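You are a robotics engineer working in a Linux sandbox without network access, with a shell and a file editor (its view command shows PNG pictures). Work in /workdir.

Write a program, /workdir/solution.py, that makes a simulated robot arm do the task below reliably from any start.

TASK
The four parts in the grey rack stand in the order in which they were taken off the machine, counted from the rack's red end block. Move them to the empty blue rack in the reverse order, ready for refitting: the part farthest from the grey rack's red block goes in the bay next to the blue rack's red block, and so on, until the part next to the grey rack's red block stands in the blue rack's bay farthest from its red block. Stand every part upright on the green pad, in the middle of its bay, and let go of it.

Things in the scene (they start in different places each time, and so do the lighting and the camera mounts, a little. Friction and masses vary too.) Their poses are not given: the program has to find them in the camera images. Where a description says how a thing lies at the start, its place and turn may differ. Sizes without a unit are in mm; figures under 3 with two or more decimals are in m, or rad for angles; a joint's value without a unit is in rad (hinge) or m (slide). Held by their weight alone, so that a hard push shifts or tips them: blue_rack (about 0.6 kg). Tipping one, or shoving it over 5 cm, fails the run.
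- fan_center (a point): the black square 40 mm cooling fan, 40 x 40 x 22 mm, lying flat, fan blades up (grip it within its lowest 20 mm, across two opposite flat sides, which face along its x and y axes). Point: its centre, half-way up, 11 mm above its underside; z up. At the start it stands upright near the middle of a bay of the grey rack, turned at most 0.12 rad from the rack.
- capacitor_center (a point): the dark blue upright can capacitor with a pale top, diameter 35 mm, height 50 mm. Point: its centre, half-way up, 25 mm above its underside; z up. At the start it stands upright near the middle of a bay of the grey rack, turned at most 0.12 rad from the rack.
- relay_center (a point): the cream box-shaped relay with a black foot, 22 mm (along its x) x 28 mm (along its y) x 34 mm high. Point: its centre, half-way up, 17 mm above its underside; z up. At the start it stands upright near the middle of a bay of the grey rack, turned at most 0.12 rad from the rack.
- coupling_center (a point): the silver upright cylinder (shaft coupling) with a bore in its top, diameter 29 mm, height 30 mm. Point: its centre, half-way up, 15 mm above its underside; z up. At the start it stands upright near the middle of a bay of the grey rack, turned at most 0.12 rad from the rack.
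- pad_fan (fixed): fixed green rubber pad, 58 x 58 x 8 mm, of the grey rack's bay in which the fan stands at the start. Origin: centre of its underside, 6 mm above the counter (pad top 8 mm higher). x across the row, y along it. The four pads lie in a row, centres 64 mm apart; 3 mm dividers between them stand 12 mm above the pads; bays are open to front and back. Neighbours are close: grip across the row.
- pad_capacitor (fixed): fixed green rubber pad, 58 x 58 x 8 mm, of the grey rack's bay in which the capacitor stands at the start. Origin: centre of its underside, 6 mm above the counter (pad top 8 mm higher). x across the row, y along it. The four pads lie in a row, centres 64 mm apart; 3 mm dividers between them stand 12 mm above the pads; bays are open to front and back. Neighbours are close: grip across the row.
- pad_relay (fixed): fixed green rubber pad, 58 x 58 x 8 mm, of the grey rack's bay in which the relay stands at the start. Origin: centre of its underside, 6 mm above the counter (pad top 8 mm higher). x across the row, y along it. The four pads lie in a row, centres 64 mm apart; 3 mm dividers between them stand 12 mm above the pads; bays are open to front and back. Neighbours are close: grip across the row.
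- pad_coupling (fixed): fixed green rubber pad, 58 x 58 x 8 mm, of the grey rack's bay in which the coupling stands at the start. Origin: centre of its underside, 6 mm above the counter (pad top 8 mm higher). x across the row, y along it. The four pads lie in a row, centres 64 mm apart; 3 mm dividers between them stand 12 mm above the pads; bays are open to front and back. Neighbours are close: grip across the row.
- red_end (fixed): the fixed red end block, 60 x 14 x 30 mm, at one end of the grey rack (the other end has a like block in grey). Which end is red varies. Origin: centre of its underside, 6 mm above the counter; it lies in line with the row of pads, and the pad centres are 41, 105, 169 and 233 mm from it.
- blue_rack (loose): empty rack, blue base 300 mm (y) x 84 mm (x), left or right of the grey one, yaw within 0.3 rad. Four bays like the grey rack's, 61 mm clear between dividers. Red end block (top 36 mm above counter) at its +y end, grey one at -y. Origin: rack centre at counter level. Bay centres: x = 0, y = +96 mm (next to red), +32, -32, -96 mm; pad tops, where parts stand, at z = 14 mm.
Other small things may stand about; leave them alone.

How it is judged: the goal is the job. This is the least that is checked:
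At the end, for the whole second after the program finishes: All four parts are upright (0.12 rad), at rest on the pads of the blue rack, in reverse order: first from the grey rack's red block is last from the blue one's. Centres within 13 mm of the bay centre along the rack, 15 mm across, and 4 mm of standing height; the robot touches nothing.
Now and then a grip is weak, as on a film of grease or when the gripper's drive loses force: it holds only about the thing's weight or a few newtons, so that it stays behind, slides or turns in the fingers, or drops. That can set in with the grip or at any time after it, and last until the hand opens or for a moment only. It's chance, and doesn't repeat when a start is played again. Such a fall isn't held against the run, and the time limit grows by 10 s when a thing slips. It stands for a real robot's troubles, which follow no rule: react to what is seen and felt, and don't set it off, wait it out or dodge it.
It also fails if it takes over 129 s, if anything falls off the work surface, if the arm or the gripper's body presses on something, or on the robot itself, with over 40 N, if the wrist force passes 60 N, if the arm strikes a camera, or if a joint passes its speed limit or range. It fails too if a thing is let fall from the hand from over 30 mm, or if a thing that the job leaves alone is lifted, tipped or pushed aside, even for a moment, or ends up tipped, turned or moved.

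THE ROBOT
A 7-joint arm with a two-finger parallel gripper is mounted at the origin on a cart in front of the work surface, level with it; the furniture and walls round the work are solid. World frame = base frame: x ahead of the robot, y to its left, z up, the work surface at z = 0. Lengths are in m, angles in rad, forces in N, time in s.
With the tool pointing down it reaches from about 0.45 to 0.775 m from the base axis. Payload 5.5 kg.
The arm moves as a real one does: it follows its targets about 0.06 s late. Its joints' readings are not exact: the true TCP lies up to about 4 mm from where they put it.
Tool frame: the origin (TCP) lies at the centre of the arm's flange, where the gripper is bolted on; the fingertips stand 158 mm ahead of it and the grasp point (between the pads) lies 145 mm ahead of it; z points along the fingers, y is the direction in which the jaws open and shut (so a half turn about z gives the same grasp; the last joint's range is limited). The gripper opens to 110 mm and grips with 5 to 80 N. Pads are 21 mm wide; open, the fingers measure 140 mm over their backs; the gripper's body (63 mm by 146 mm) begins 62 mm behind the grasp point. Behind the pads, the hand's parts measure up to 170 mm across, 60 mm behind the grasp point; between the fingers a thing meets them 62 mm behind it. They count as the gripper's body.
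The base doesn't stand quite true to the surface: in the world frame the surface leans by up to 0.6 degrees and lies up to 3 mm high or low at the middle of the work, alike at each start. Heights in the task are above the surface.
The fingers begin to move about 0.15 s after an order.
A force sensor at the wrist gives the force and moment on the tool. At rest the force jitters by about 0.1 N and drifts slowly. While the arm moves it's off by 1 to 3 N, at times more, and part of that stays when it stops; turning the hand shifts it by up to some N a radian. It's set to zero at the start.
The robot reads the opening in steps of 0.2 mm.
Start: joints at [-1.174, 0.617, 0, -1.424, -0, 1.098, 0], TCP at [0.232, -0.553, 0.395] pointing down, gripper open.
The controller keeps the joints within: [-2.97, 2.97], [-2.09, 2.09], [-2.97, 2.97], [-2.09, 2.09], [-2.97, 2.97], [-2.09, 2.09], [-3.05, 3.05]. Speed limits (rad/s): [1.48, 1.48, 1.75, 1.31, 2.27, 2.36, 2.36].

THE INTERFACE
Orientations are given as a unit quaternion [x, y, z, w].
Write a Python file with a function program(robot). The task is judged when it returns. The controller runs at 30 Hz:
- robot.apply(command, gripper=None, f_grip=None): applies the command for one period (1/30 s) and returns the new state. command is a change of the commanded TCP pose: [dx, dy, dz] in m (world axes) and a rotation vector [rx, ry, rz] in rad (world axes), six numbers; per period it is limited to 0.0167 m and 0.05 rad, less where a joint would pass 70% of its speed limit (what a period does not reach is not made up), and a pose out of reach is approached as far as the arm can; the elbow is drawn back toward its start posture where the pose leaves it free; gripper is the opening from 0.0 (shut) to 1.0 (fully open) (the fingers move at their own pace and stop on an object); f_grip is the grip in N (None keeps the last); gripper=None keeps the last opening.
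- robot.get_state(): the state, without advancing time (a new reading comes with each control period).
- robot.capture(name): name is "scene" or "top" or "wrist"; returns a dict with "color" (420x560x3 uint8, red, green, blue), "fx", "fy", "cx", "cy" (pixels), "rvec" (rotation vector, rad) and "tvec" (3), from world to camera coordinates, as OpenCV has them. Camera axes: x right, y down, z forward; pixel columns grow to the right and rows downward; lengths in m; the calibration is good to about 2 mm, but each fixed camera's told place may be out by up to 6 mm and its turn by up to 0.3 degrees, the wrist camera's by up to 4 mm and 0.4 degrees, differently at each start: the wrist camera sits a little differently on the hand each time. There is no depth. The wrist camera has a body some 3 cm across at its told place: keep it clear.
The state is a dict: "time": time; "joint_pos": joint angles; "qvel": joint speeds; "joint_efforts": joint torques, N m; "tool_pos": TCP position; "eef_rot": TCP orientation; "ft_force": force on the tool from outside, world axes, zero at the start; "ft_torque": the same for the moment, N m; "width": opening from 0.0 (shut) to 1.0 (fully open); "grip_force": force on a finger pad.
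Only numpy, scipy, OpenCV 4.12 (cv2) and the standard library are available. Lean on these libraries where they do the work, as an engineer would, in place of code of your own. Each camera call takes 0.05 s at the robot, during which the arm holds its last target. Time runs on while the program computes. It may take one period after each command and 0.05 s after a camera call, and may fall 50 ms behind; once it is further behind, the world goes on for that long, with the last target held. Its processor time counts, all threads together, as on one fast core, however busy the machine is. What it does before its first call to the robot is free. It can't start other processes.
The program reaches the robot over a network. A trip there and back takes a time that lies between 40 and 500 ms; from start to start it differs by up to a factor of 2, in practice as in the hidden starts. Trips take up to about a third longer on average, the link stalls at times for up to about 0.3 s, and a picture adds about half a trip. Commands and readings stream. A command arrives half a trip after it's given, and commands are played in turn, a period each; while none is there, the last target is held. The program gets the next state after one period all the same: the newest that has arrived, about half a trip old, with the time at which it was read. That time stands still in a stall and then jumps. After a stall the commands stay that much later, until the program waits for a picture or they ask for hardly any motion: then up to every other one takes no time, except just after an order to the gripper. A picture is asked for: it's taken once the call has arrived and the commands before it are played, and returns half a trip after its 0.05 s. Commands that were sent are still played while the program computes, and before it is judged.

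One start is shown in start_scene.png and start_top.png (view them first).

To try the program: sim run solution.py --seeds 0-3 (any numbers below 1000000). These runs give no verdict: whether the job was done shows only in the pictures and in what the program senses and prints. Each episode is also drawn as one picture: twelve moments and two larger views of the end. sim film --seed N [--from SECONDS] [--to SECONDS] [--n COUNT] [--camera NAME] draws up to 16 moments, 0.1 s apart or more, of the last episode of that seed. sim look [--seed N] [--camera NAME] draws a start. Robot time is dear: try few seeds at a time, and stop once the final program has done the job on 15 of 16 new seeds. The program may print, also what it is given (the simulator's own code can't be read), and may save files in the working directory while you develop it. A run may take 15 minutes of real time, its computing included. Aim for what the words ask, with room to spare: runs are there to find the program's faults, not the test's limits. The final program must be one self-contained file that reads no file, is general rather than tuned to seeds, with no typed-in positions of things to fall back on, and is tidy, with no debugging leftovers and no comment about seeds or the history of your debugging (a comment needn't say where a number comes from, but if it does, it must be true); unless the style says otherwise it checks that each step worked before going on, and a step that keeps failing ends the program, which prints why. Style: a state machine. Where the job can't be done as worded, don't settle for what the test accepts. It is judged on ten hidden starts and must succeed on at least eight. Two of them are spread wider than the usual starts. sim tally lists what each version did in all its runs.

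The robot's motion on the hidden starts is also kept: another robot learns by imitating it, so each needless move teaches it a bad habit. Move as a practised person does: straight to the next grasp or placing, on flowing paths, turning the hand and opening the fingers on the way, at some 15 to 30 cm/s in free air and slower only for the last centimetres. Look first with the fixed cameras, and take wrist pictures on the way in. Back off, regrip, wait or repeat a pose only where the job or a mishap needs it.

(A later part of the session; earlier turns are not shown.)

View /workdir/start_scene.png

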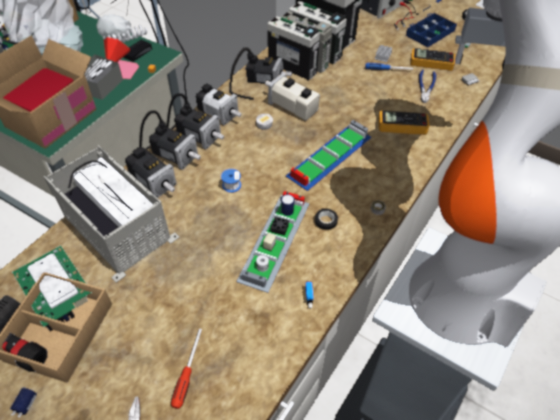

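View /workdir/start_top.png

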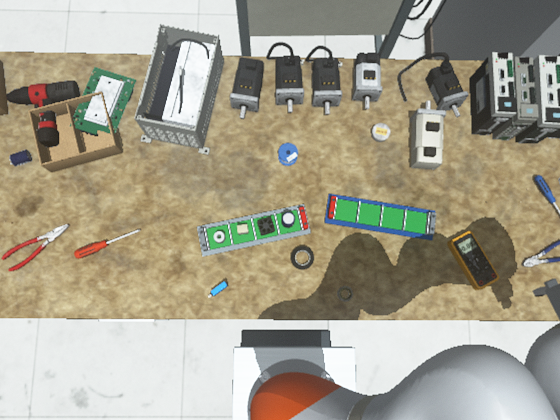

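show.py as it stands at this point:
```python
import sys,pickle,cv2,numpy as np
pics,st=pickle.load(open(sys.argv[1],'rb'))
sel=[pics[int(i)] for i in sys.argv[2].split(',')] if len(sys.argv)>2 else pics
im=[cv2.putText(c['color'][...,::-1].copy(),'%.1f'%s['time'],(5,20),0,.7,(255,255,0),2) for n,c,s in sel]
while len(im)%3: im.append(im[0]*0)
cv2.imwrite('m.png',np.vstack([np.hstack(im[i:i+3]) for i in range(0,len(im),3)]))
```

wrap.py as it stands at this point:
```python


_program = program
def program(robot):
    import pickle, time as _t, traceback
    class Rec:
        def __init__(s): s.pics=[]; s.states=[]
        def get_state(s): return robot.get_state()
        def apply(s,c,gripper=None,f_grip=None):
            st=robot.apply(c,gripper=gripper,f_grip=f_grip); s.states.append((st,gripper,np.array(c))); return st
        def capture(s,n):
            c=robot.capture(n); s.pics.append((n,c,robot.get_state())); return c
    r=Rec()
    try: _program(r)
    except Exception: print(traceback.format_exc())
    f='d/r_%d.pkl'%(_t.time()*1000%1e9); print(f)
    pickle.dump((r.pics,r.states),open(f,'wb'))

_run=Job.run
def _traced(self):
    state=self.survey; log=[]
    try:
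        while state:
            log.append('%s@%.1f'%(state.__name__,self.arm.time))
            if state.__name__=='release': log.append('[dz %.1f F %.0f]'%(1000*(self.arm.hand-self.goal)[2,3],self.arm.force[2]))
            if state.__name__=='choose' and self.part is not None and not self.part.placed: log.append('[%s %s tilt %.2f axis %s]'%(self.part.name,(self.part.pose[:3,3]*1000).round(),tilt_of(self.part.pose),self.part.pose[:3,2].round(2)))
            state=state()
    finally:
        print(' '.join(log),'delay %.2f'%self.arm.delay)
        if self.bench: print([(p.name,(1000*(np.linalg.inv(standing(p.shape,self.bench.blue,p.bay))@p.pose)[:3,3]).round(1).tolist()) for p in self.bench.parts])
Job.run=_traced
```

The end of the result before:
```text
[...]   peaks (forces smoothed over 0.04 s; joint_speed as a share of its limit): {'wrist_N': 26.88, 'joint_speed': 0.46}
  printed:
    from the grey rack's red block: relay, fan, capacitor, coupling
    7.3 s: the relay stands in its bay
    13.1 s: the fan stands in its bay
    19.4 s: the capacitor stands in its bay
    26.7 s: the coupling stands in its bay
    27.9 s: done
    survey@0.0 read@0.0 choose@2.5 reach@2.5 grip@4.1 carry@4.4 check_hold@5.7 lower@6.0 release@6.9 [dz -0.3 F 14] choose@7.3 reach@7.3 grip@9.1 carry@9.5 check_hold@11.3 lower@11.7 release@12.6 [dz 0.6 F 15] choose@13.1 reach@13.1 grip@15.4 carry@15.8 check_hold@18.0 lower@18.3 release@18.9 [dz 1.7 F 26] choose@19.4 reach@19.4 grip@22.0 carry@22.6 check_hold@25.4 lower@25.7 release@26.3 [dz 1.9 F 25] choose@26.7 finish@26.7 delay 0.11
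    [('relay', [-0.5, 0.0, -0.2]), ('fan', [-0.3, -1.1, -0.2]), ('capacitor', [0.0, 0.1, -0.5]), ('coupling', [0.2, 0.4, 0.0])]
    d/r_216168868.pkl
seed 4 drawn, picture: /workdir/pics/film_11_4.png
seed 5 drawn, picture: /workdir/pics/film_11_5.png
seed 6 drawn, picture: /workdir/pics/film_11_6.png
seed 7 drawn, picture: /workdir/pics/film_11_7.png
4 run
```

```bash
cd /workdir; cat > drop.py <<'E'

import random as _r
_carry=Job.carry; _step=Arm.step; _dropped=set(); DROP={'n':None}
def carry(self):
    if self.part.name not in _dropped and self.part.name in DROP_PARTS:
        _dropped.add(self.part.name); DROP['n']=-_r.Random(int(abs(self.part.pose[0,3])*1e7)).randint(14,42); DROP['w']=self.width+.012
    return _carry(self)
Job.carry=carry
def step(self,t):
    if DROP['n'] is not None:
        DROP['n']+=1
        if DROP['n']==0: self.opening=DROP['w']
        if DROP['n']==6: self.opening=0; DROP['n']=None
    _step(self,t)
Arm.step=step
DROP_PARTS=('fan','capacitor','relay','coupling')
E
mv d/r_* old/; cat p1.py p2.py p3.py wrap.py drop.py > devdrop.py; sim run devdrop.py --seeds 8-10
```

```text
seed 8: stopped at 45.39 s: the arm or the gripper's body pressed on something with over 40 N (gripper body/arm wrist3 on housing_c0) (45.39 s, 1.39 s of it while the program computed)
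  peaks (forces smoothed over 0.04 s; joint_speed as a share of its limit): {'wrist_N': 43.9, 'joint_speed': 0.63}
  printed:
    from the grey rack's red block: capacitor, coupling, relay, fan
    6.9 s: the fan slipped out of the fingers
    10.9 s: the fan has moved in the fingers
    13.1 s: the fan stands in its bay
    16.5 s: the relay slipped out of the fingers
    17.5 s: the relay is not in plain sight
    22.2 s: the grip on the relay did not take
    31.0 s: the relay is not yet standing in its bay
    39.0 s: the relay is not yet standing in its bay
    survey@0.0 read@0.0 choose@4.0 reach@4.0 grip@5.3 carry@5.7 lost@6.9 locate@6.9 choose@7.9 [fan [590.  23.   8.] tilt 0.00 axis [0. 0. 1.]] reach@7.9 grip@9.3 carry@9.6 check_hold@10.7 lower@10.9 release@12.5 [dz -0.1 F 10] choose@13.1 reach@13.1 grip@14.9 carry@15.3 lost@16.5 locate@16.5 locate@17.5 choose@19.9 [relay [536. 156.  23.] tilt 1.52 axis [-0.68  0.73  0.06]] reach@19.9 grip@22.0 locate@22.2 choose@25.0 [relay [538. 154.  27.] tilt 1.52 axis [-0.65  0.76  0.05]] reach@25.0 grip@26.6 carry@27.1 check_hold@29.3 lower@29.7 release@30.6 [dz 3.4 F 9] choose@31.0 [relay [640. 150.  12.] tilt 1.57 axis [-0.  1. -0.]] locate@31.0 choose@33.4 [relay [638. 153.   9.] tilt 1.51 axis [-0.02  1.    0.06]] reach@33.4 grip@34.8 carry@35.1 check_hold@36.6 lower@36.8 release@38.6 [dz -2.3 F 8] choose@39.0 [relay [640. 150.  12.] tilt 1.57 axis [-0.  1.  0.]] locate@39.0 choose@41.4 [relay [641. 152.   9.] tilt 1.50 axis [0.01 1.   0.07]] reach@41.4 grip@43.0 carry@43.4 check_hold@44.9 lower@45.2 delay 0.12
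    [('fan', [-0.3, -0.4, -0.3]), ('relay', [34.6, 268.2, -17.4]), ('coupling', [-96.0, 438.5, 3.0]), ('capacitor', [-109.4, 570.7, 3.0])]
seed 9: stopped at 105.73 s: the force at the wrist passed 60 N (105.73 s, 3.71 s of it while the program computed)
  peaks (forces smoothed over 0.04 s; joint_speed as a share of its limit): {'wrist_N': 62.9, 'joint_speed': 0.7}
  printed:
    from the grey rack's red block: relay, fan, capacitor, coupling
    6.2 s: the coupling slipped out of the fingers
    14.8 s: the coupling is not yet standing in its bay
    25.4 s: the coupling stands in its bay
    30.8 s: the capacitor slipped out of the fingers
    32.9 s: the pose of the capacitor is unclear
    42.5 s: the capacitor is not yet standing in its bay
    44.1 s: the capacitor is not where it was expected
    46.5 s: the capacitor is not where it was expected
    49.1 s: the capacitor is not where it was expected
    59.4 s: the capacitor is not yet standing in its bay
    64.6 s: the grip on the capacitor did not take
    71.1 s: the capacitor has moved in the fingers
    72.9 s: the capacitor is not yet standing in its bay
    80.8 s: the capacitor has moved in the fingers
    80.8 s: the capacitor has not got to its place yet
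    82.6 s: the capacitor has moved in the fingers
    84.2 s: the capacitor is not yet standing in its bay
    93.1 s: the capacitor is not yet standing in its bay
    98.2 s: the grip on the capacitor did not take
    101.3 s: the pose of the capacitor is unclear
    survey@0.0 read@0.0 choose@2.8 reach@2.8 grip@4.3 carry@4.7 lost@6.2 locate@6.2 choose@8.4 [coupling [497. 113.  10.] tilt 1.57 axis [-0.99  0.14  0.01]] reach@8.4 grip@9.9 carry@10.2 check_hold@12.1 lower@12.4 release@14.3 [dz -2.2 F 22] choose@14.8 [coupling [490. 105.  12.] tilt 1.57 axis [-0. -1. -0.]] locate@14.8 choose@17.8 [coupling [492. 105.  11.] tilt 1.56 axis [0.01 1.   0.01]] reach@17.8 grip@19.8 carry@20.1 check_hold@22.8 lower@23.6 release@24.9 [dz 0.9 F 12] choose@25.4 reach@25.4 grip@28.0 carry@28.5 check_hold@30.4 lost@30.8 locate@30.8 locate@32.9 choose@35.2 [capacitor [656. 227.  14.] tilt 1.61 axis [-0.07 -1.   -0.04]] reach@35.2 grip@36.9 carry@37.4 check_hold@40.0 lower@40.3 release@42.0 [dz -0.9 F 8] choose@42.5 [capacitor [561. 220.  36.] tilt 0.00 axis [-0.  0.  1.]] locate@42.5 search@44.1 locate@45.2 search@46.5 locate@47.8 search@49.1 locate@50.2 choose@52.7 [capacitor [561. 223.  36.] tilt 3.11 axis [ 0.01  0.02 -1.  ]] reach@52.7 grip@54.4 carry@54.8 check_hold@57.6 lower@58.1 release@58.9 [dz 3.9 F 9] choose@59.4 [capacitor [460. 225.  14.] tilt 1.57 axis [0.02 1.   0.  ]] locate@59.4 choose@62.5 [capacitor [461. 225.  13.] tilt 1.59 axis [-0.01 -1.   -0.02]] reach@62.5 grip@64.5 locate@64.6 choose@67.7 [capacitor [461. 225.  14.] tilt 1.78 axis [ 0.    0.98 -0.21]] reach@67.7 grip@69.2 carry@69.5 check_hold@70.7 lower@71.1 release@72.3 [dz 1.6 F 6] choose@72.9 [capacitor [460. 225.  14.] tilt 1.57 axis [ 0.  1. -0.]] locate@72.9 choose@75.3 [capacitor [461. 228.  12.] tilt 1.59 axis [-0.01 -1.   -0.02]] reach@75.3 grip@77.3 carry@77.7 check_hold@80.6 carry@80.8 check_hold@82.4 lower@82.6 release@83.6 [dz 2.2 F 10] choose@84.2 [capacitor [460. 210.  21.] tilt 3.14 axis [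 0. -0. -1.]] locate@84.2 choose@86.7 [capacitor [460. 235.  22.] tilt 3.13 axis [ 0.    0.01 -1.  ]] reach@86.7 grip@88.1 carry@88.6 check_hold@91.3 lower@92.1 release@92.6 [dz 4.9 F 10] choose@93.1 [capacitor [460. 225.  13.] tilt 1.57 axis [ 0.01  1.   -0.  ]] locate@93.1 choose@96.2 [capacitor [460. 224.  13.] tilt 1.58 axis [-0.   -1.   -0.01]] reach@96.2 grip@98.2 locate@98.2 locate@101.3 choose@103.7 [capacitor [460. 224.  13.] tilt 1.62 axis [-0.   -1.   -0.05]] reach@103.7 grip@105.7 delay 0.15
    [('coupling', [-0.8, 0.1, 3.4]), ('capacitor', [-97.4, 27.4, -22.2]), ('fan', [-104.2, -324.3, -0.8]), ('relay', [-109.0, -317.4, -0.8])]
seed 10: ran (125.36 s, 2.81 s of it while the program computed)
  peaks (forces smoothed over 0.04 s; joint_speed as a share of its limit): {'wrist_N': 58.24, 'joint_speed': 0.7}
  printed:
    from the grey rack's red block: capacitor, relay, coupling, fan
    7.7 s: the capacitor slipped out of the fingers
    8.9 s: the capacitor is not where it was expected
    20.6 s: the capacitor stands in its bay
    26.1 s: the relay slipped out of the fingers
    33.7 s: the relay has moved in the fingers
    33.7 s: the relay has not got to its place yet
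    38.3 s: the relay stands in its bay
    43.2 s: the coupling slipped out of the fingers
    52.4 s: the coupling is not yet standing in its bay
    62.3 s: the coupling has moved in the fingers
    62.3 s: the coupling has not got to its place yet
    67.8 s: the coupling is not yet standing in its bay
    77.8 s: the coupling has not got to its place yet
    78.7 s: the coupling has not got to its place yet
    80.7 s: the coupling met something on its way down
    80.9 s: the coupling has moved in the fingers
    81.7 s: the coupling is not yet standing in its bay
    93.3 s: the coupling has moved in the fingers
    94.8 s: the coupling stands in its bay
    107.0 s: the relay has moved in the fingers
    107.0 s: the relay has not got to its place yet
    107.9 s: the relay has not got to its place yet
    112.9 s: the relay stands in its bay
    119.8 s: the capacitor met something on its way down
    120.8 s: the capacitor met something on its way down
    120.9 s: the capacitor has moved in the fingers
    120.9 s: the capacitor has not got to its place yet
    123.4 s: the capacitor met something on its way down
    123.6 s: the capacitor has moved in the fingers
    survey@0.0 read@0.0 choose@3.9 reach@3.9 grip@5.2 carry@5.7 lost@7.7 locate@7.7 search@8.9 locate@10.1 choose@12.7 [capacitor [ 527. -107.   24.] tilt 1.52 axis [-0.21  0.98  0.05]] reach@12.7 grip@14.6 carry@15.0 check_hold@18.2 lower@18.5 release@20.2 [dz -1.4 F 9] choose@20.6 reach@20.6 grip@23.7 carry@24.1 lost@26.1 locate@26.1 choose@28.4 [relay [ 509. -111.   22.] tilt 1.41 axis [-0.21  0.96  0.16]] reach@28.4 grip@30.3 carry@30.7 check_hold@33.5 carry@33.7 check_hold@36.0 lower@36.2 release@37.8 [dz -0.9 F 12] choose@38.3 reach@38.3 grip@41.1 carry@41.4 lost@43.2 locate@43.2 choose@46.0 [coupling [589. -53.  10.] tilt 1.57 axis [-0.97  0.23  0.  ]] reach@46.0 grip@47.7 carry@48.0 check_hold@50.0 lower@50.3 release@51.8 [dz 0.9 F 16] choose@52.4 [coupling [595. -60.   8.] tilt 1.57 axis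 [ 0.  1. -0.]] locate@52.4 choose@54.6 [coupling [597. -59.  10.] tilt 1.55 axis [-0.02  1.    0.02]] reach@54.6 grip@56.4 carry@56.8 check_hold@61.7 carry@62.3 check_hold@65.8 lower@66.3 release@67.3 [dz 3.0 F 11] choose@67.8 [coupling [595. -45.   8.] tilt 1.57 axis [ 0.  1. -0.]] locate@67.8 choose@70.3 [coupling [597. -43.  10.] tilt 1.56 axis [-0.01  1.    0.01]] reach@70.3 grip@72.0 carry@72.5 check_hold@77.0 carry@77.8 check_hold@78.4 carry@78.7 check_hold@79.8 lower@80.0 check_hold@80.7 lower@80.9 release@81.3 [dz 10.2 F 17] choose@81.7 [coupling [ 505. -118.   22.] tilt 0.00 axis [0. 0. 1.]] locate@81.7 choose@85.8 [coupling [502. -89.  24.] tilt 1.43 axis [ 0.15 -0.98  0.14]] reach@85.8 grip@89.8 carry@90.2 check_hold@92.7 lower@93.3 release@94.3 [dz 3.1 F 13] choose@94.8 locate@94.8 choose@99.3 [relay [ 512. -160.   23.] tilt 1.50 axis [-0.13  0.99  0.07]] reach@99.3 grip@101.6 carry@101.9 check_hold@106.3 carry@107.0 check_hold@107.7 carry@107.9 check_hold@110.6 lower@110.7 release@112.4 [dz -1.8 F 11] choose@112.9 locate@112.9 choose@116.6 [capacitor [ 522. -228.   32.] tilt 0.00 axis [0. 0. 1.]] reach@116.6 grip@117.8 carry@118.1 check_hold@119.1 lower@119.3 check_hold@119.8 lower@120.0 check_hold@120.8 carry@120.9 check_hold@122.5 lower@122.7 check_hold@123.4 delay 0.10
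    [('capacitor', [-6.5, 17.2, -0.0]), ('relay', [-0.6, 7.6, -0.0]), ('coupling', [0.5, 5.5, -0.0]), ('fan', [154.1, 336.2, 4.4])]
    giving up: there is no free spot to set the capacitor down on
    d/r_216331317.pkl
seed 8 drawn, picture: /workdir/pics/film_14_8.png
seed 9 drawn, picture: /workdir/pics/film_14_9.png
seed 10 drawn, picture: /workdir/pics/film_14_10.png
3 run
```

```bash
cd /workdir; python3 - <<'E'
s=open('wrap.py').read()
s=s.replace("""    except Exception: print(traceback.format_exc())
    f='d/r_%d.pkl'%(_t.time()*1000%1e9); print(f)
    pickle.dump((r.pics,r.states),open(f,'wb'))""","""    except Exception: print(traceback.format_exc())
    finally:
        f='d/r_%d.pkl'%(_t.time()*1000%1e9); print(f)
        pickle.dump((r.pics,r.states),open(f,'wb'))""")
open('wrap.py','w').write(s)
E
python3 show.py d/r_216331317.pkl 2,3,4,5,6,7,8,9,10,11,12,13; cp m.png m0.png;  python3 show.py d/r_216331317.pkl 14,15,16,17,18,19,20,21,22,23,24,25; cp m.png m1.png; sim film --seed 9 --from 30 --to 62 --n 16 --camera wrist; sim film --seed 8 --from 17 --to 46 --n 16 --camera wrist
```

View /workdir/m0.png

View /workdir/m1.png

```text
picture: /workdir/pics/part_1_9.png
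picture: /workdir/pics/part_2_8.png
```

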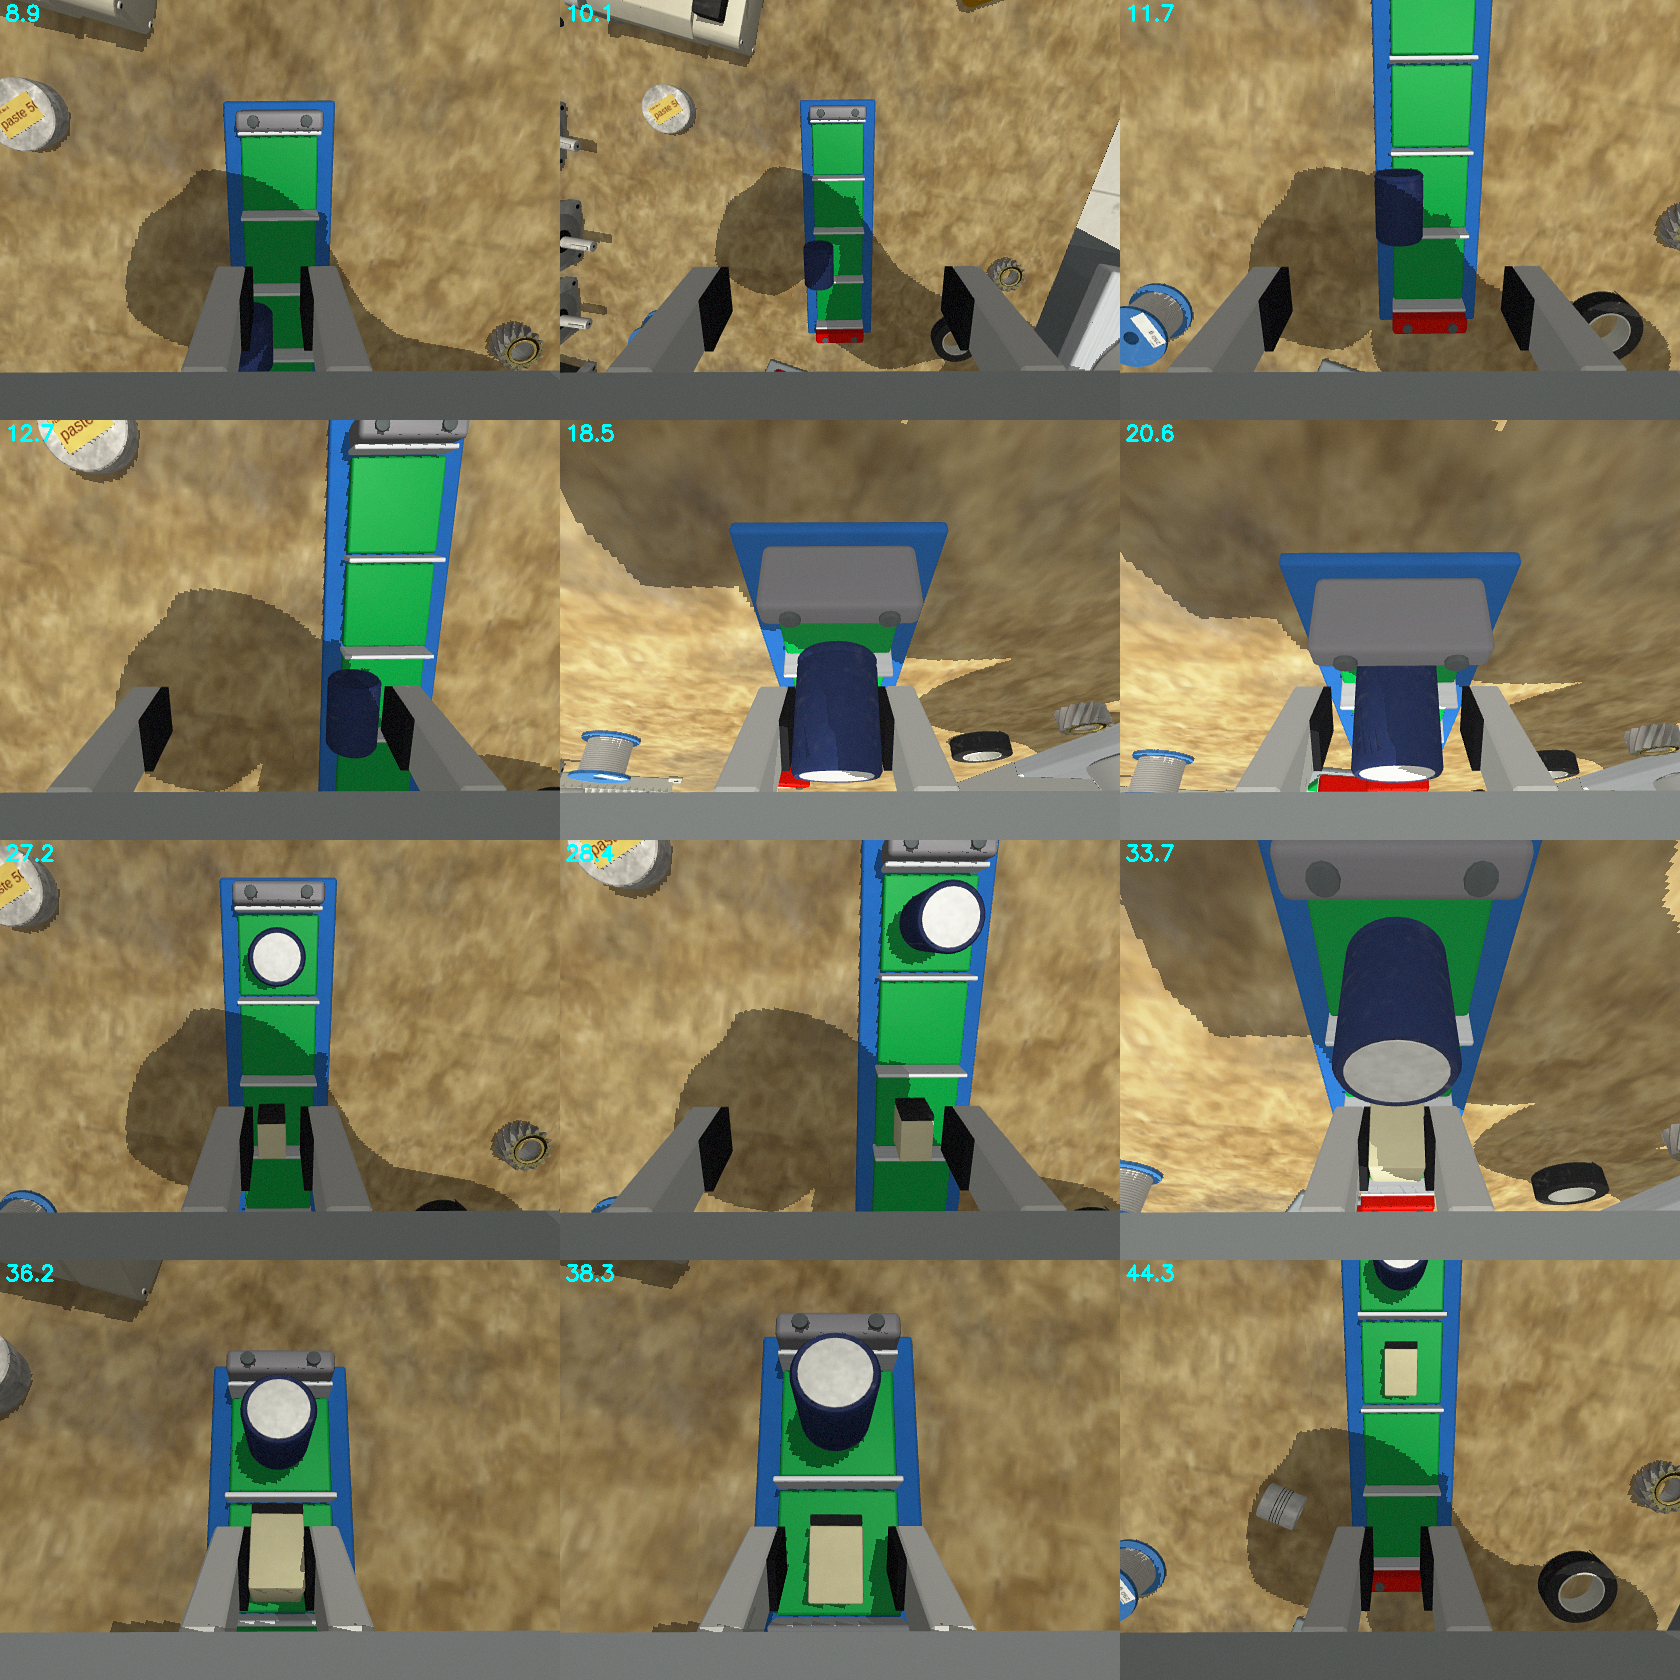

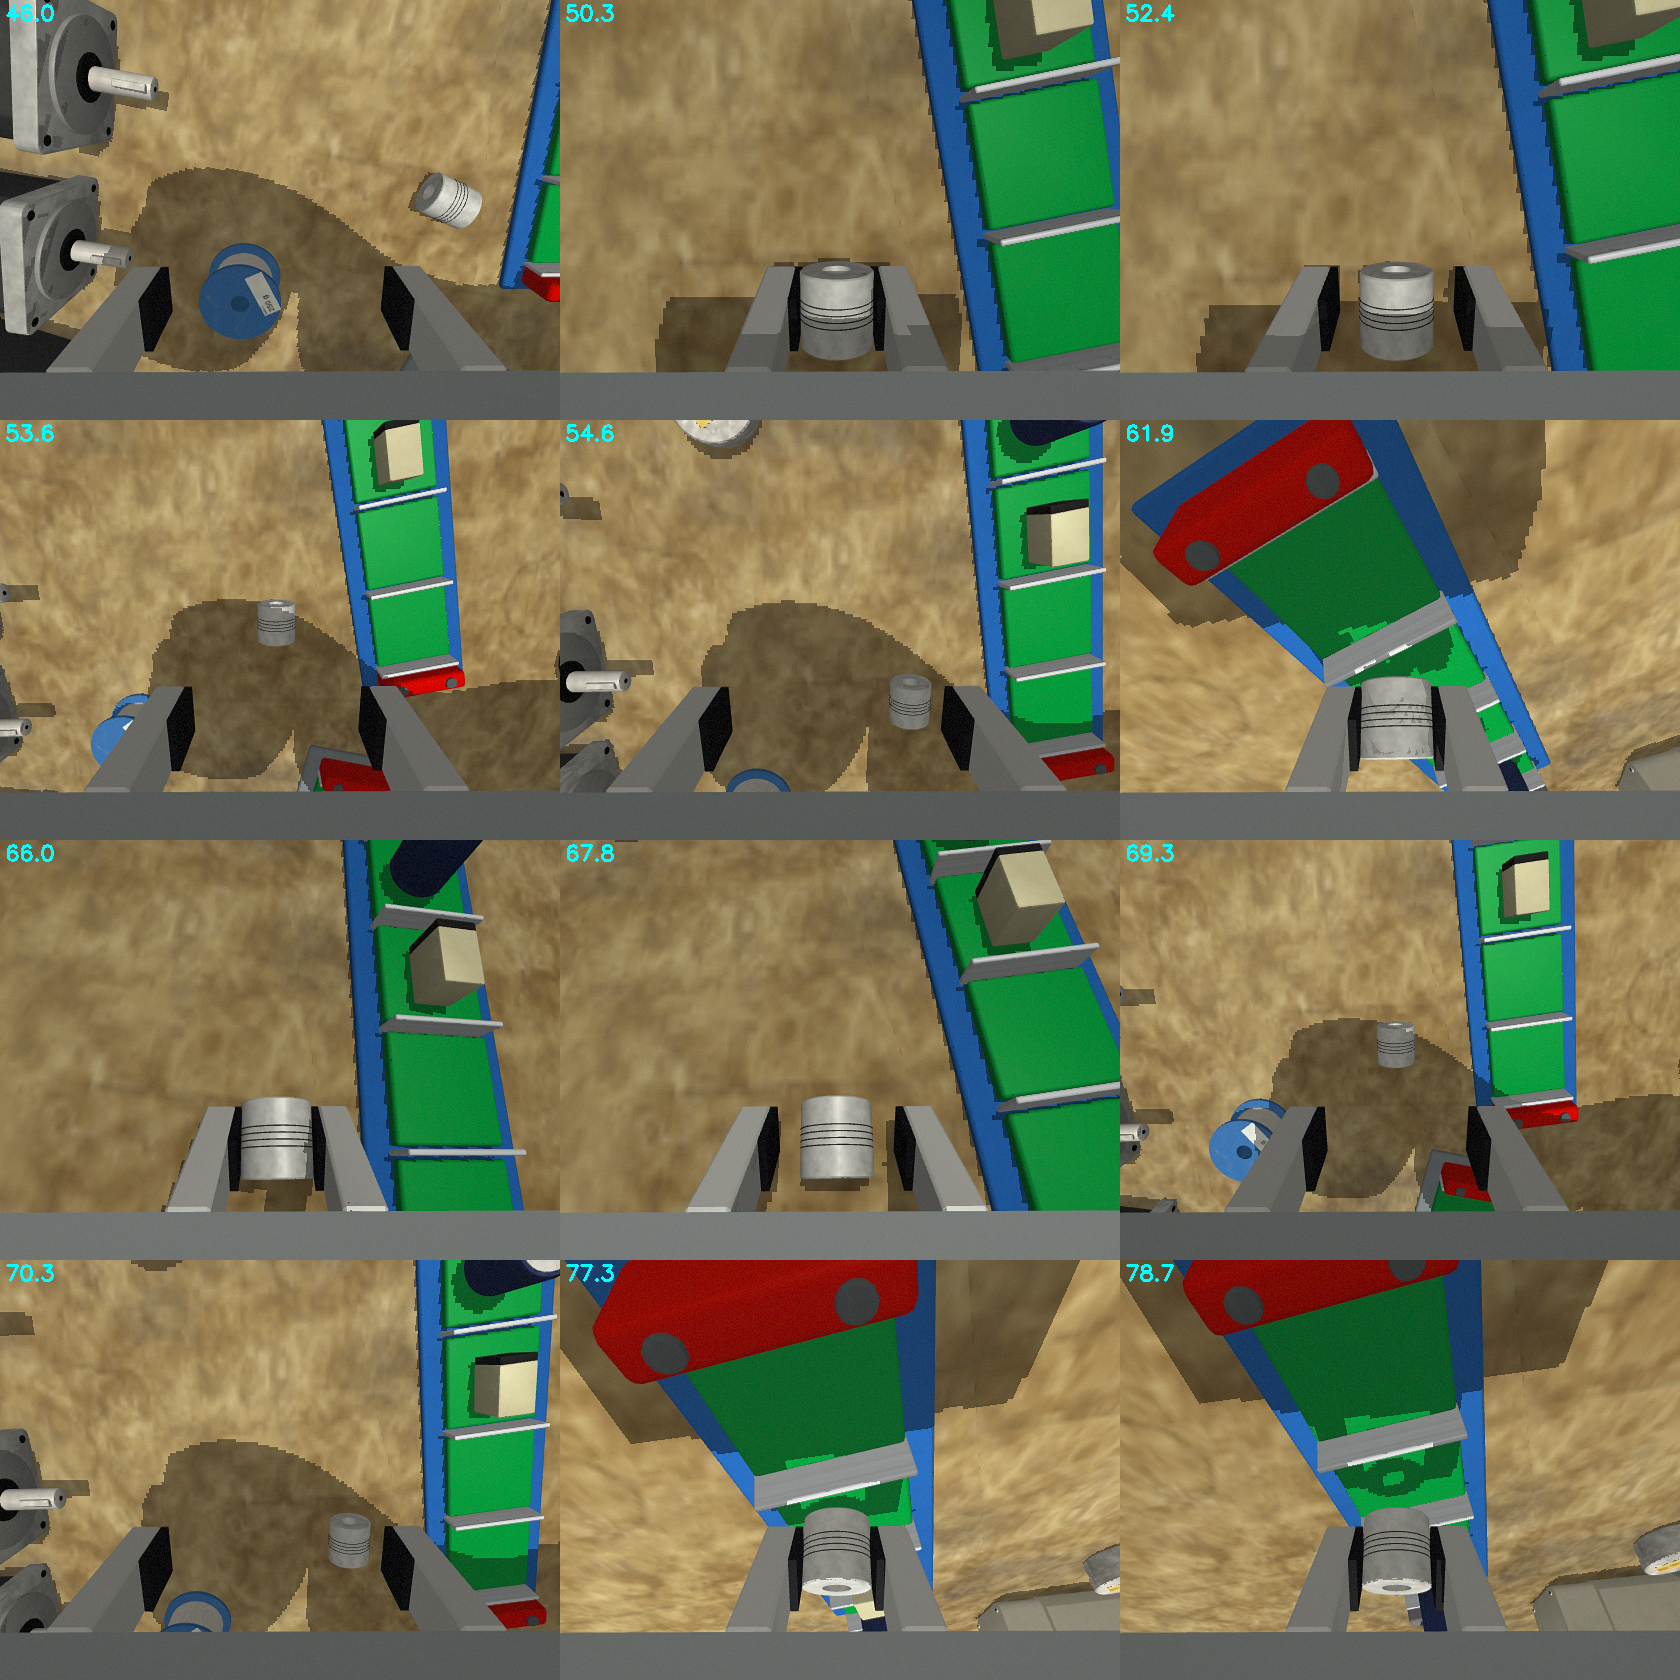

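View /workdir/pics/part_1_9.png

View /workdir/pics/part_2_8.png

```bash
cd /workdir; cat > c.py <<'E'
import pickle,sys
exec(open('p1.py').read()+open('p2.py').read())
np.set_printoptions(precision=2,suppress=True,linewidth=190)
def hand(s): return pose(s['tool_pos'],Rotation.from_quat(s['eef_rot']).as_rotvec())@pose((0,0,GRASP_AHEAD))
pics,st=pickle.load(open(sys.argv[1],'rb'))
for s,g,c in st[::6]:
    t=s['time']
    if 13<t<18.5 or 55<t<62: print('%.1f'%t,s['joint_pos'],joint_angles(hand(s)[None])[0],abs(s['qvel']/JOINT_SPEED).max().round(2),abs(s['qvel']/JOINT_SPEED).argmax(),np.linalg.norm(c[:3]).round(4),np.linalg.norm(c[3:]).round(3))
E
python3 c.py d/r_216331317.pkl
```

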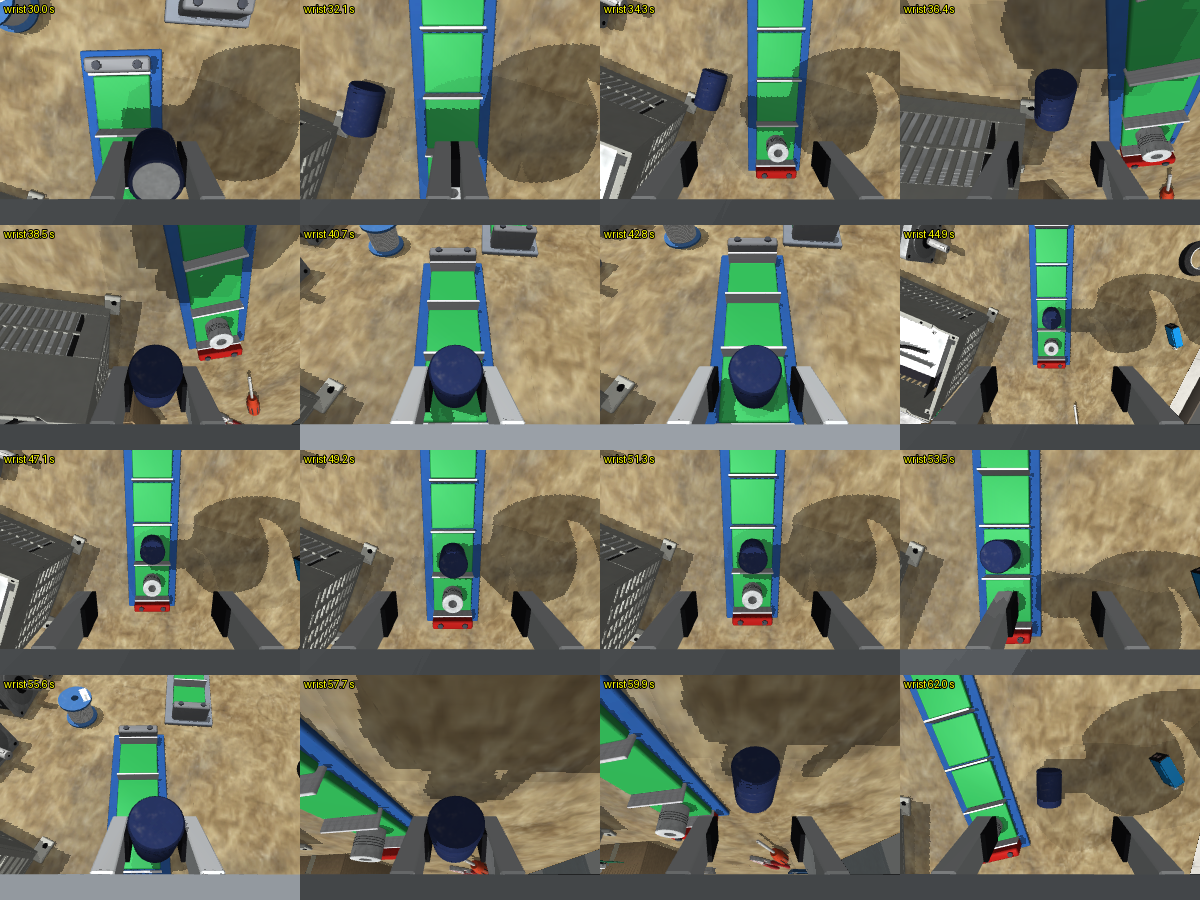

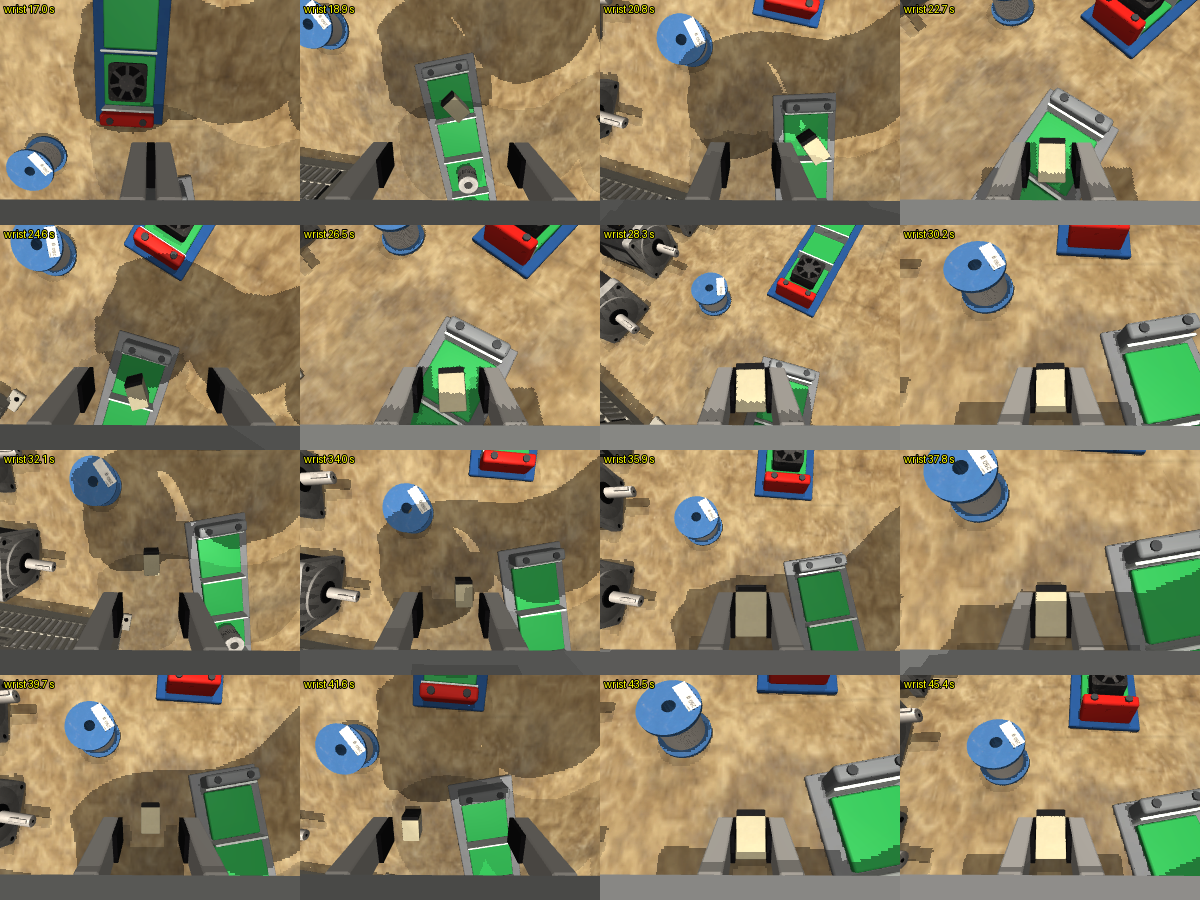

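```text
13.2 [-0.26  0.79  0.03 -1.51 -0.04  0.84  1.16] [-0.24  0.79 -0.   -1.51 -0.01  0.84  1.14] 0.27 3 0.0057 0.023
13.4 [-0.14  0.76 -0.05 -1.61 -0.12  0.73  1.28] [-0.18  0.76 -0.   -1.61 -0.17  0.73  1.32] 0.53 0 0.0045 0.019
13.6 [ 0.02  0.76 -0.17 -1.69 -0.22  0.64  1.44] [-0.1   0.75 -0.   -1.69 -0.41  0.66  1.58] 0.5 0 0.0043 0.018
13.8 [ 0.17  0.78 -0.28 -1.74 -0.3   0.57  1.58] [-0.04  0.76 -0.   -1.74 -0.62  0.64  1.83] 0.5 0 0.0047 0.02
14.0 [ 0.32  0.83 -0.4  -1.78 -0.37  0.53  1.73] [ 0.02  0.78  0.   -1.78 -0.83  0.66  2.07] 0.53 0 0.0061 0.024
14.2 [ 0.48  0.91 -0.53 -1.8  -0.43  0.5   1.89] [ 0.08  0.83  0.   -1.8  -1.03  0.72  2.32] 0.57 0 0.0046 0.013
14.4 [ 0.63  1.04 -0.63 -1.81 -0.46  0.48  2.05] [ 0.15  0.91  0.   -1.81 -1.2   0.82  2.54] 0.39 1 0.0019 0.002
14.6 [ 0.68  1.11 -0.66 -1.8  -0.47  0.48  2.11] [ 0.17  0.96  0.   -1.8  -1.25  0.85  2.62] 0.13 1 0.0 0.0
14.8 [ 0.68  1.13 -0.66 -1.79 -0.47  0.47  2.12] [ 0.17  0.97  0.   -1.79 -1.26  0.85  2.64] 0.01 6 0.0 0.0
15.0 [ 0.68  1.13 -0.66 -1.79 -0.48  0.47  2.13] [ 0.17  0.97  0.   -1.79 -1.26  0.85  2.64] 0.01 5 0.0 0.0
15.2 [ 0.68  1.13 -0.65 -1.79 -0.48  0.47  2.13] [ 0.17  0.97  0.   -1.79 -1.26  0.85  2.64] 0.01 4 0.0034 0.0
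15.4 [ 0.68  1.11 -0.65 -1.8  -0.48  0.48  2.13] [ 0.17  0.96  0.   -1.8  -1.25  0.86  2.63] 0.13 1 0.0083 0.0
15.6 [ 0.68  1.03 -0.66 -1.82 -0.5   0.52  2.09] [ 0.17  0.89  0.   -1.82 -1.21  0.87  2.56] 0.38 1 0.0062 0.0
15.8 [ 0.68  0.94 -0.68 -1.84 -0.52  0.56  2.04] [ 0.16  0.79  0.   -1.84 -1.17  0.89  2.47] 0.26 1 0.0067 0.027
16.0 [ 0.55  0.82 -0.62 -1.85 -0.51  0.55  1.91] [ 0.08  0.72  0.   -1.85 -1.08  0.82  2.31] 0.69 0 0.0047 0.022
16.2 [ 0.35  0.73 -0.48 -1.83 -0.43  0.56  1.72] [-0.02  0.67 -0.   -1.83 -0.89  0.72  2.06] 0.62 0 0.0041 0.02
16.4 [ 0.21  0.68 -0.37 -1.81 -0.36  0.58  1.58] [-0.08  0.65 -0.   -1.81 -0.72  0.68  1.85] 0.57 0 0.0041 0.02
16.6 [ 0.02  0.65 -0.23 -1.77 -0.25  0.64  1.39] [-0.16  0.64 -0.   -1.77 -0.47  0.67  1.56] 0.53 0 0.0047 0.023
16.8 [-0.14  0.65 -0.13 -1.72 -0.14  0.7   1.23] [-0.23  0.65 -0.   -1.72 -0.26  0.71  1.32] 0.53 0 0.0064 0.032
17.0 [-0.31  0.68 -0.01 -1.64 -0.02  0.81  1.06] [-0.32  0.68 -0.   -1.64 -0.03  0.81  1.07] 0.57 0 0.0072 0.035
17.2 [-0.47  0.75  0.08 -1.52  0.11  0.98  0.89] [-0.42  0.75 -0.   -1.52  0.18  0.98  0.84] 0.52 3 0.0064 0.03
17.4 [-0.59  0.85  0.15 -1.38  0.2   1.16  0.78] [-0.5   0.85 -0.   -1.38  0.31  1.18  0.7 ] 0.52 3 0.006 0.026
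17.6 [-0.67  0.96  0.18 -1.25  0.25  1.33  0.72] [-0.56  0.95 -0.   -1.25  0.39  1.36  0.63] 0.52 3 0.0065 0.015
17.8 [-0.72  1.07  0.21 -1.11  0.29  1.49  0.69] [-0.62  1.06 -0.   -1.11  0.45  1.52  0.6 ] 0.53 3 0.0069 0.0
18.0 [-0.74  1.16  0.21 -1.02  0.28  1.53  0.67] [-0.64  1.15 -0.   -1.02  0.45  1.56  0.58] 0.25 1 0.0027 0.0
18.2 [-0.74  1.21  0.2  -1.    0.28  1.5   0.65] [-0.64  1.21 -0.   -1.    0.45  1.53  0.56] 0.12 1 0.0 0.0
55.2 [-0.02  0.85 -0.12 -1.37 -0.04  0.91  1.49] [-0.09  0.84 -0.   -1.37 -0.15  0.92  1.56] 0.61 0 0.0069 0.031
55.4 [ 0.16  0.84 -0.23 -1.43 -0.17  0.88  1.66] [ 0.01  0.83  0.   -1.43 -0.39  0.91  1.81] 0.59 0 0.0071 0.033
55.6 [ 0.33  0.89 -0.35 -1.47 -0.3   0.89  1.85] [ 0.11  0.86  0.   -1.47 -0.62  0.97  2.06] 0.6 0 0.0094 0.04
55.8 [ 0.51  1.02 -0.46 -1.46 -0.42  0.93  2.05] [ 0.21  0.96  0.   -1.46 -0.84  1.08  2.3 ] 0.57 1 0.0083 0.0
56.0 [ 0.54  1.13 -0.48 -1.43 -0.44  0.91  2.13] [ 0.24  1.06  0.   -1.43 -0.91  1.09  2.4 ] 0.28 1 0.0044 0.0
56.2 [ 0.53  1.18 -0.47 -1.4  -0.44  0.89  2.16] [ 0.23  1.12  0.   -1.4  -0.93  1.07  2.43] 0.09 1 0.002 0.0
56.4 [ 0.53  1.2  -0.46 -1.39 -0.44  0.88  2.17] [ 0.23  1.14  0.   -1.39 -0.93  1.07  2.44] 0.04 1 0.0002 0.0
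56.6 [ 0.52  1.21 -0.46 -1.39 -0.45  0.88  2.18] [ 0.23  1.15  0.   -1.39 -0.93  1.06  2.45] 0.01 4 0.0 0.0
56.8 [ 0.52  1.21 -0.45 -1.39 -0.45  0.88  2.18] [ 0.23  1.15  0.   -1.39 -0.93  1.06  2.45] 0.01 2 0.0002 0.0
57.0 [ 0.52  1.2  -0.45 -1.39 -0.45  0.88  2.18] [ 0.23  1.14  0.   -1.39 -0.93  1.07  2.44] 0.07 1 0.0045 0.0
57.2 [ 0.52  1.15 -0.45 -1.42 -0.46  0.91  2.16] [ 0.23  1.09  0.   -1.42 -0.92  1.08  2.42] 0.28 1 0.0077 0.0
57.4 [ 0.53  1.06 -0.46 -1.47 -0.48  0.93  2.13] [ 0.23  1.    0.   -1.47 -0.9   1.11  2.38] 0.27 3 0.0046 0.015
57.6 [ 0.53  0.98 -0.46 -1.58 -0.52  0.83  2.09] [ 0.22  0.92  0.   -1.58 -0.94  1.02  2.35] 0.56 3 0.0049 0.035
57.8 [ 0.5   0.88 -0.44 -1.72 -0.6   0.63  1.99] [ 0.18  0.83  0.   -1.72 -1.02  0.82  2.26] 0.53 3 0.0054 0.045
58.0 [ 0.4   0.78 -0.38 -1.83 -0.67  0.44  1.78] [ 0.11  0.74  0.   -1.83 -1.06  0.6   2.06] 0.47 6 0.0031 0.03
58.2 [ 0.27  0.72 -0.27 -1.87 -0.68  0.35  1.58] [ 0.05  0.7   0.   -1.87 -1.01  0.47  1.82] 0.38 0 0.002 0.021
58.4 [ 0.15  0.69 -0.17 -1.89 -0.67  0.33  1.4 ] [ 0.01  0.68  0.   -1.89 -0.89  0.39  1.58] 0.4 0 0.0015 0.017
58.6 [ 0.04  0.67 -0.07 -1.89 -0.64  0.33  1.24] [-0.02  0.67 -0.   -1.89 -0.75  0.36  1.33] 0.34 0 0.0013 0.015
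58.8 [-0.06  0.66  0.02 -1.88 -0.61  0.35  1.09] [-0.05  0.66 -0.   -1.88 -0.58  0.34  1.06] 0.33 0 0.0012 0.015
59.0 [-0.15  0.66  0.1  -1.87 -0.58  0.37  0.96] [-0.07  0.66 -0.   -1.87 -0.42  0.34  0.83] 0.27 6 0.0012 0.016
59.2 [-0.24  0.67  0.19 -1.86 -0.55  0.41  0.8 ] [-0.09  0.66 -0.   -1.86 -0.27  0.37  0.57] 0.33 6 0.0014 0.02
59.4 [-0.32  0.68  0.27 -1.83 -0.51  0.46  0.63] [-0.11  0.67 -0.   -1.83 -0.12  0.42  0.32] 0.39 6 0.0016 0.026
59.6 [-0.4   0.71  0.35 -1.79 -0.47  0.54  0.44] [-0.14  0.68 -0.   -1.79 -0.02  0.5   0.08] 0.46 6 0.0021 0.038
59.8 [-0.46  0.75  0.42 -1.72 -0.44  0.68  0.19] [-0.15  0.71 -0.   -1.72  0.02  0.63 -0.17] 0.55 6 0.0026 0.057
60.0 [-0.46  0.81  0.46 -1.62 -0.45  0.86 -0.07] [-0.14  0.75 -0.   -1.62 -0.02  0.8  -0.39] 0.5 6 0.004 0.079
60.2 [-0.39  0.85  0.44 -1.54 -0.51  1.   -0.28] [-0.09  0.8  -0.   -1.54 -0.13  0.93 -0.54] 0.35 6 0.0049 0.069
60.4 [-0.29  0.86  0.39 -1.55 -0.6   1.05 -0.41] [-0.02  0.82 -0.   -1.55 -0.28  0.96 -0.63] 0.36 0 0.005 0.052
60.6 [-0.18  0.84  0.32 -1.63 -0.75  1.02 -0.5 ] [ 0.05  0.81  0.   -1.63 -0.49  0.92 -0.68] 0.38 3 0.0047 0.04
60.8 [-0.08  0.81  0.24 -1.74 -0.9   0.94 -0.53] [ 0.1   0.8   0.   -1.74 -0.71  0.84 -0.65] 0.41 3 0.0051 0.033
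61.0 [ 0.01  0.79  0.15 -1.85 -1.05  0.84 -0.49] [ 0.13  0.79  0.   -1.85 -0.94  0.77 -0.56] 0.27 3 0.0061 0.0
61.2 [ 0.05  0.84  0.09 -1.88 -1.09  0.77 -0.43] [ 0.12  0.83  0.   -1.88 -1.03  0.72 -0.47] 0.23 1 0.0019 0.0
61.4 [ 0.08  0.87  0.05 -1.87 -1.1   0.74 -0.4 ] [ 0.12  0.87  0.   -1.87 -1.06  0.71 -0.43] 0.05 2 0.0025 0.045
61.6 [ 0.05  0.85  0.06 -1.87 -0.99  0.7  -0.38] [ 0.1   0.85  0.   -1.87 -0.93  0.67 -0.42] 0.37 4 0.0008 0.006
62.0 [ 0.04  0.82  0.05 -1.87 -0.89  0.65 -0.35] [ 0.08  0.82  0.   -1.87 -0.85  0.63 -0.38] 0.0 2 0.0 0.0
```

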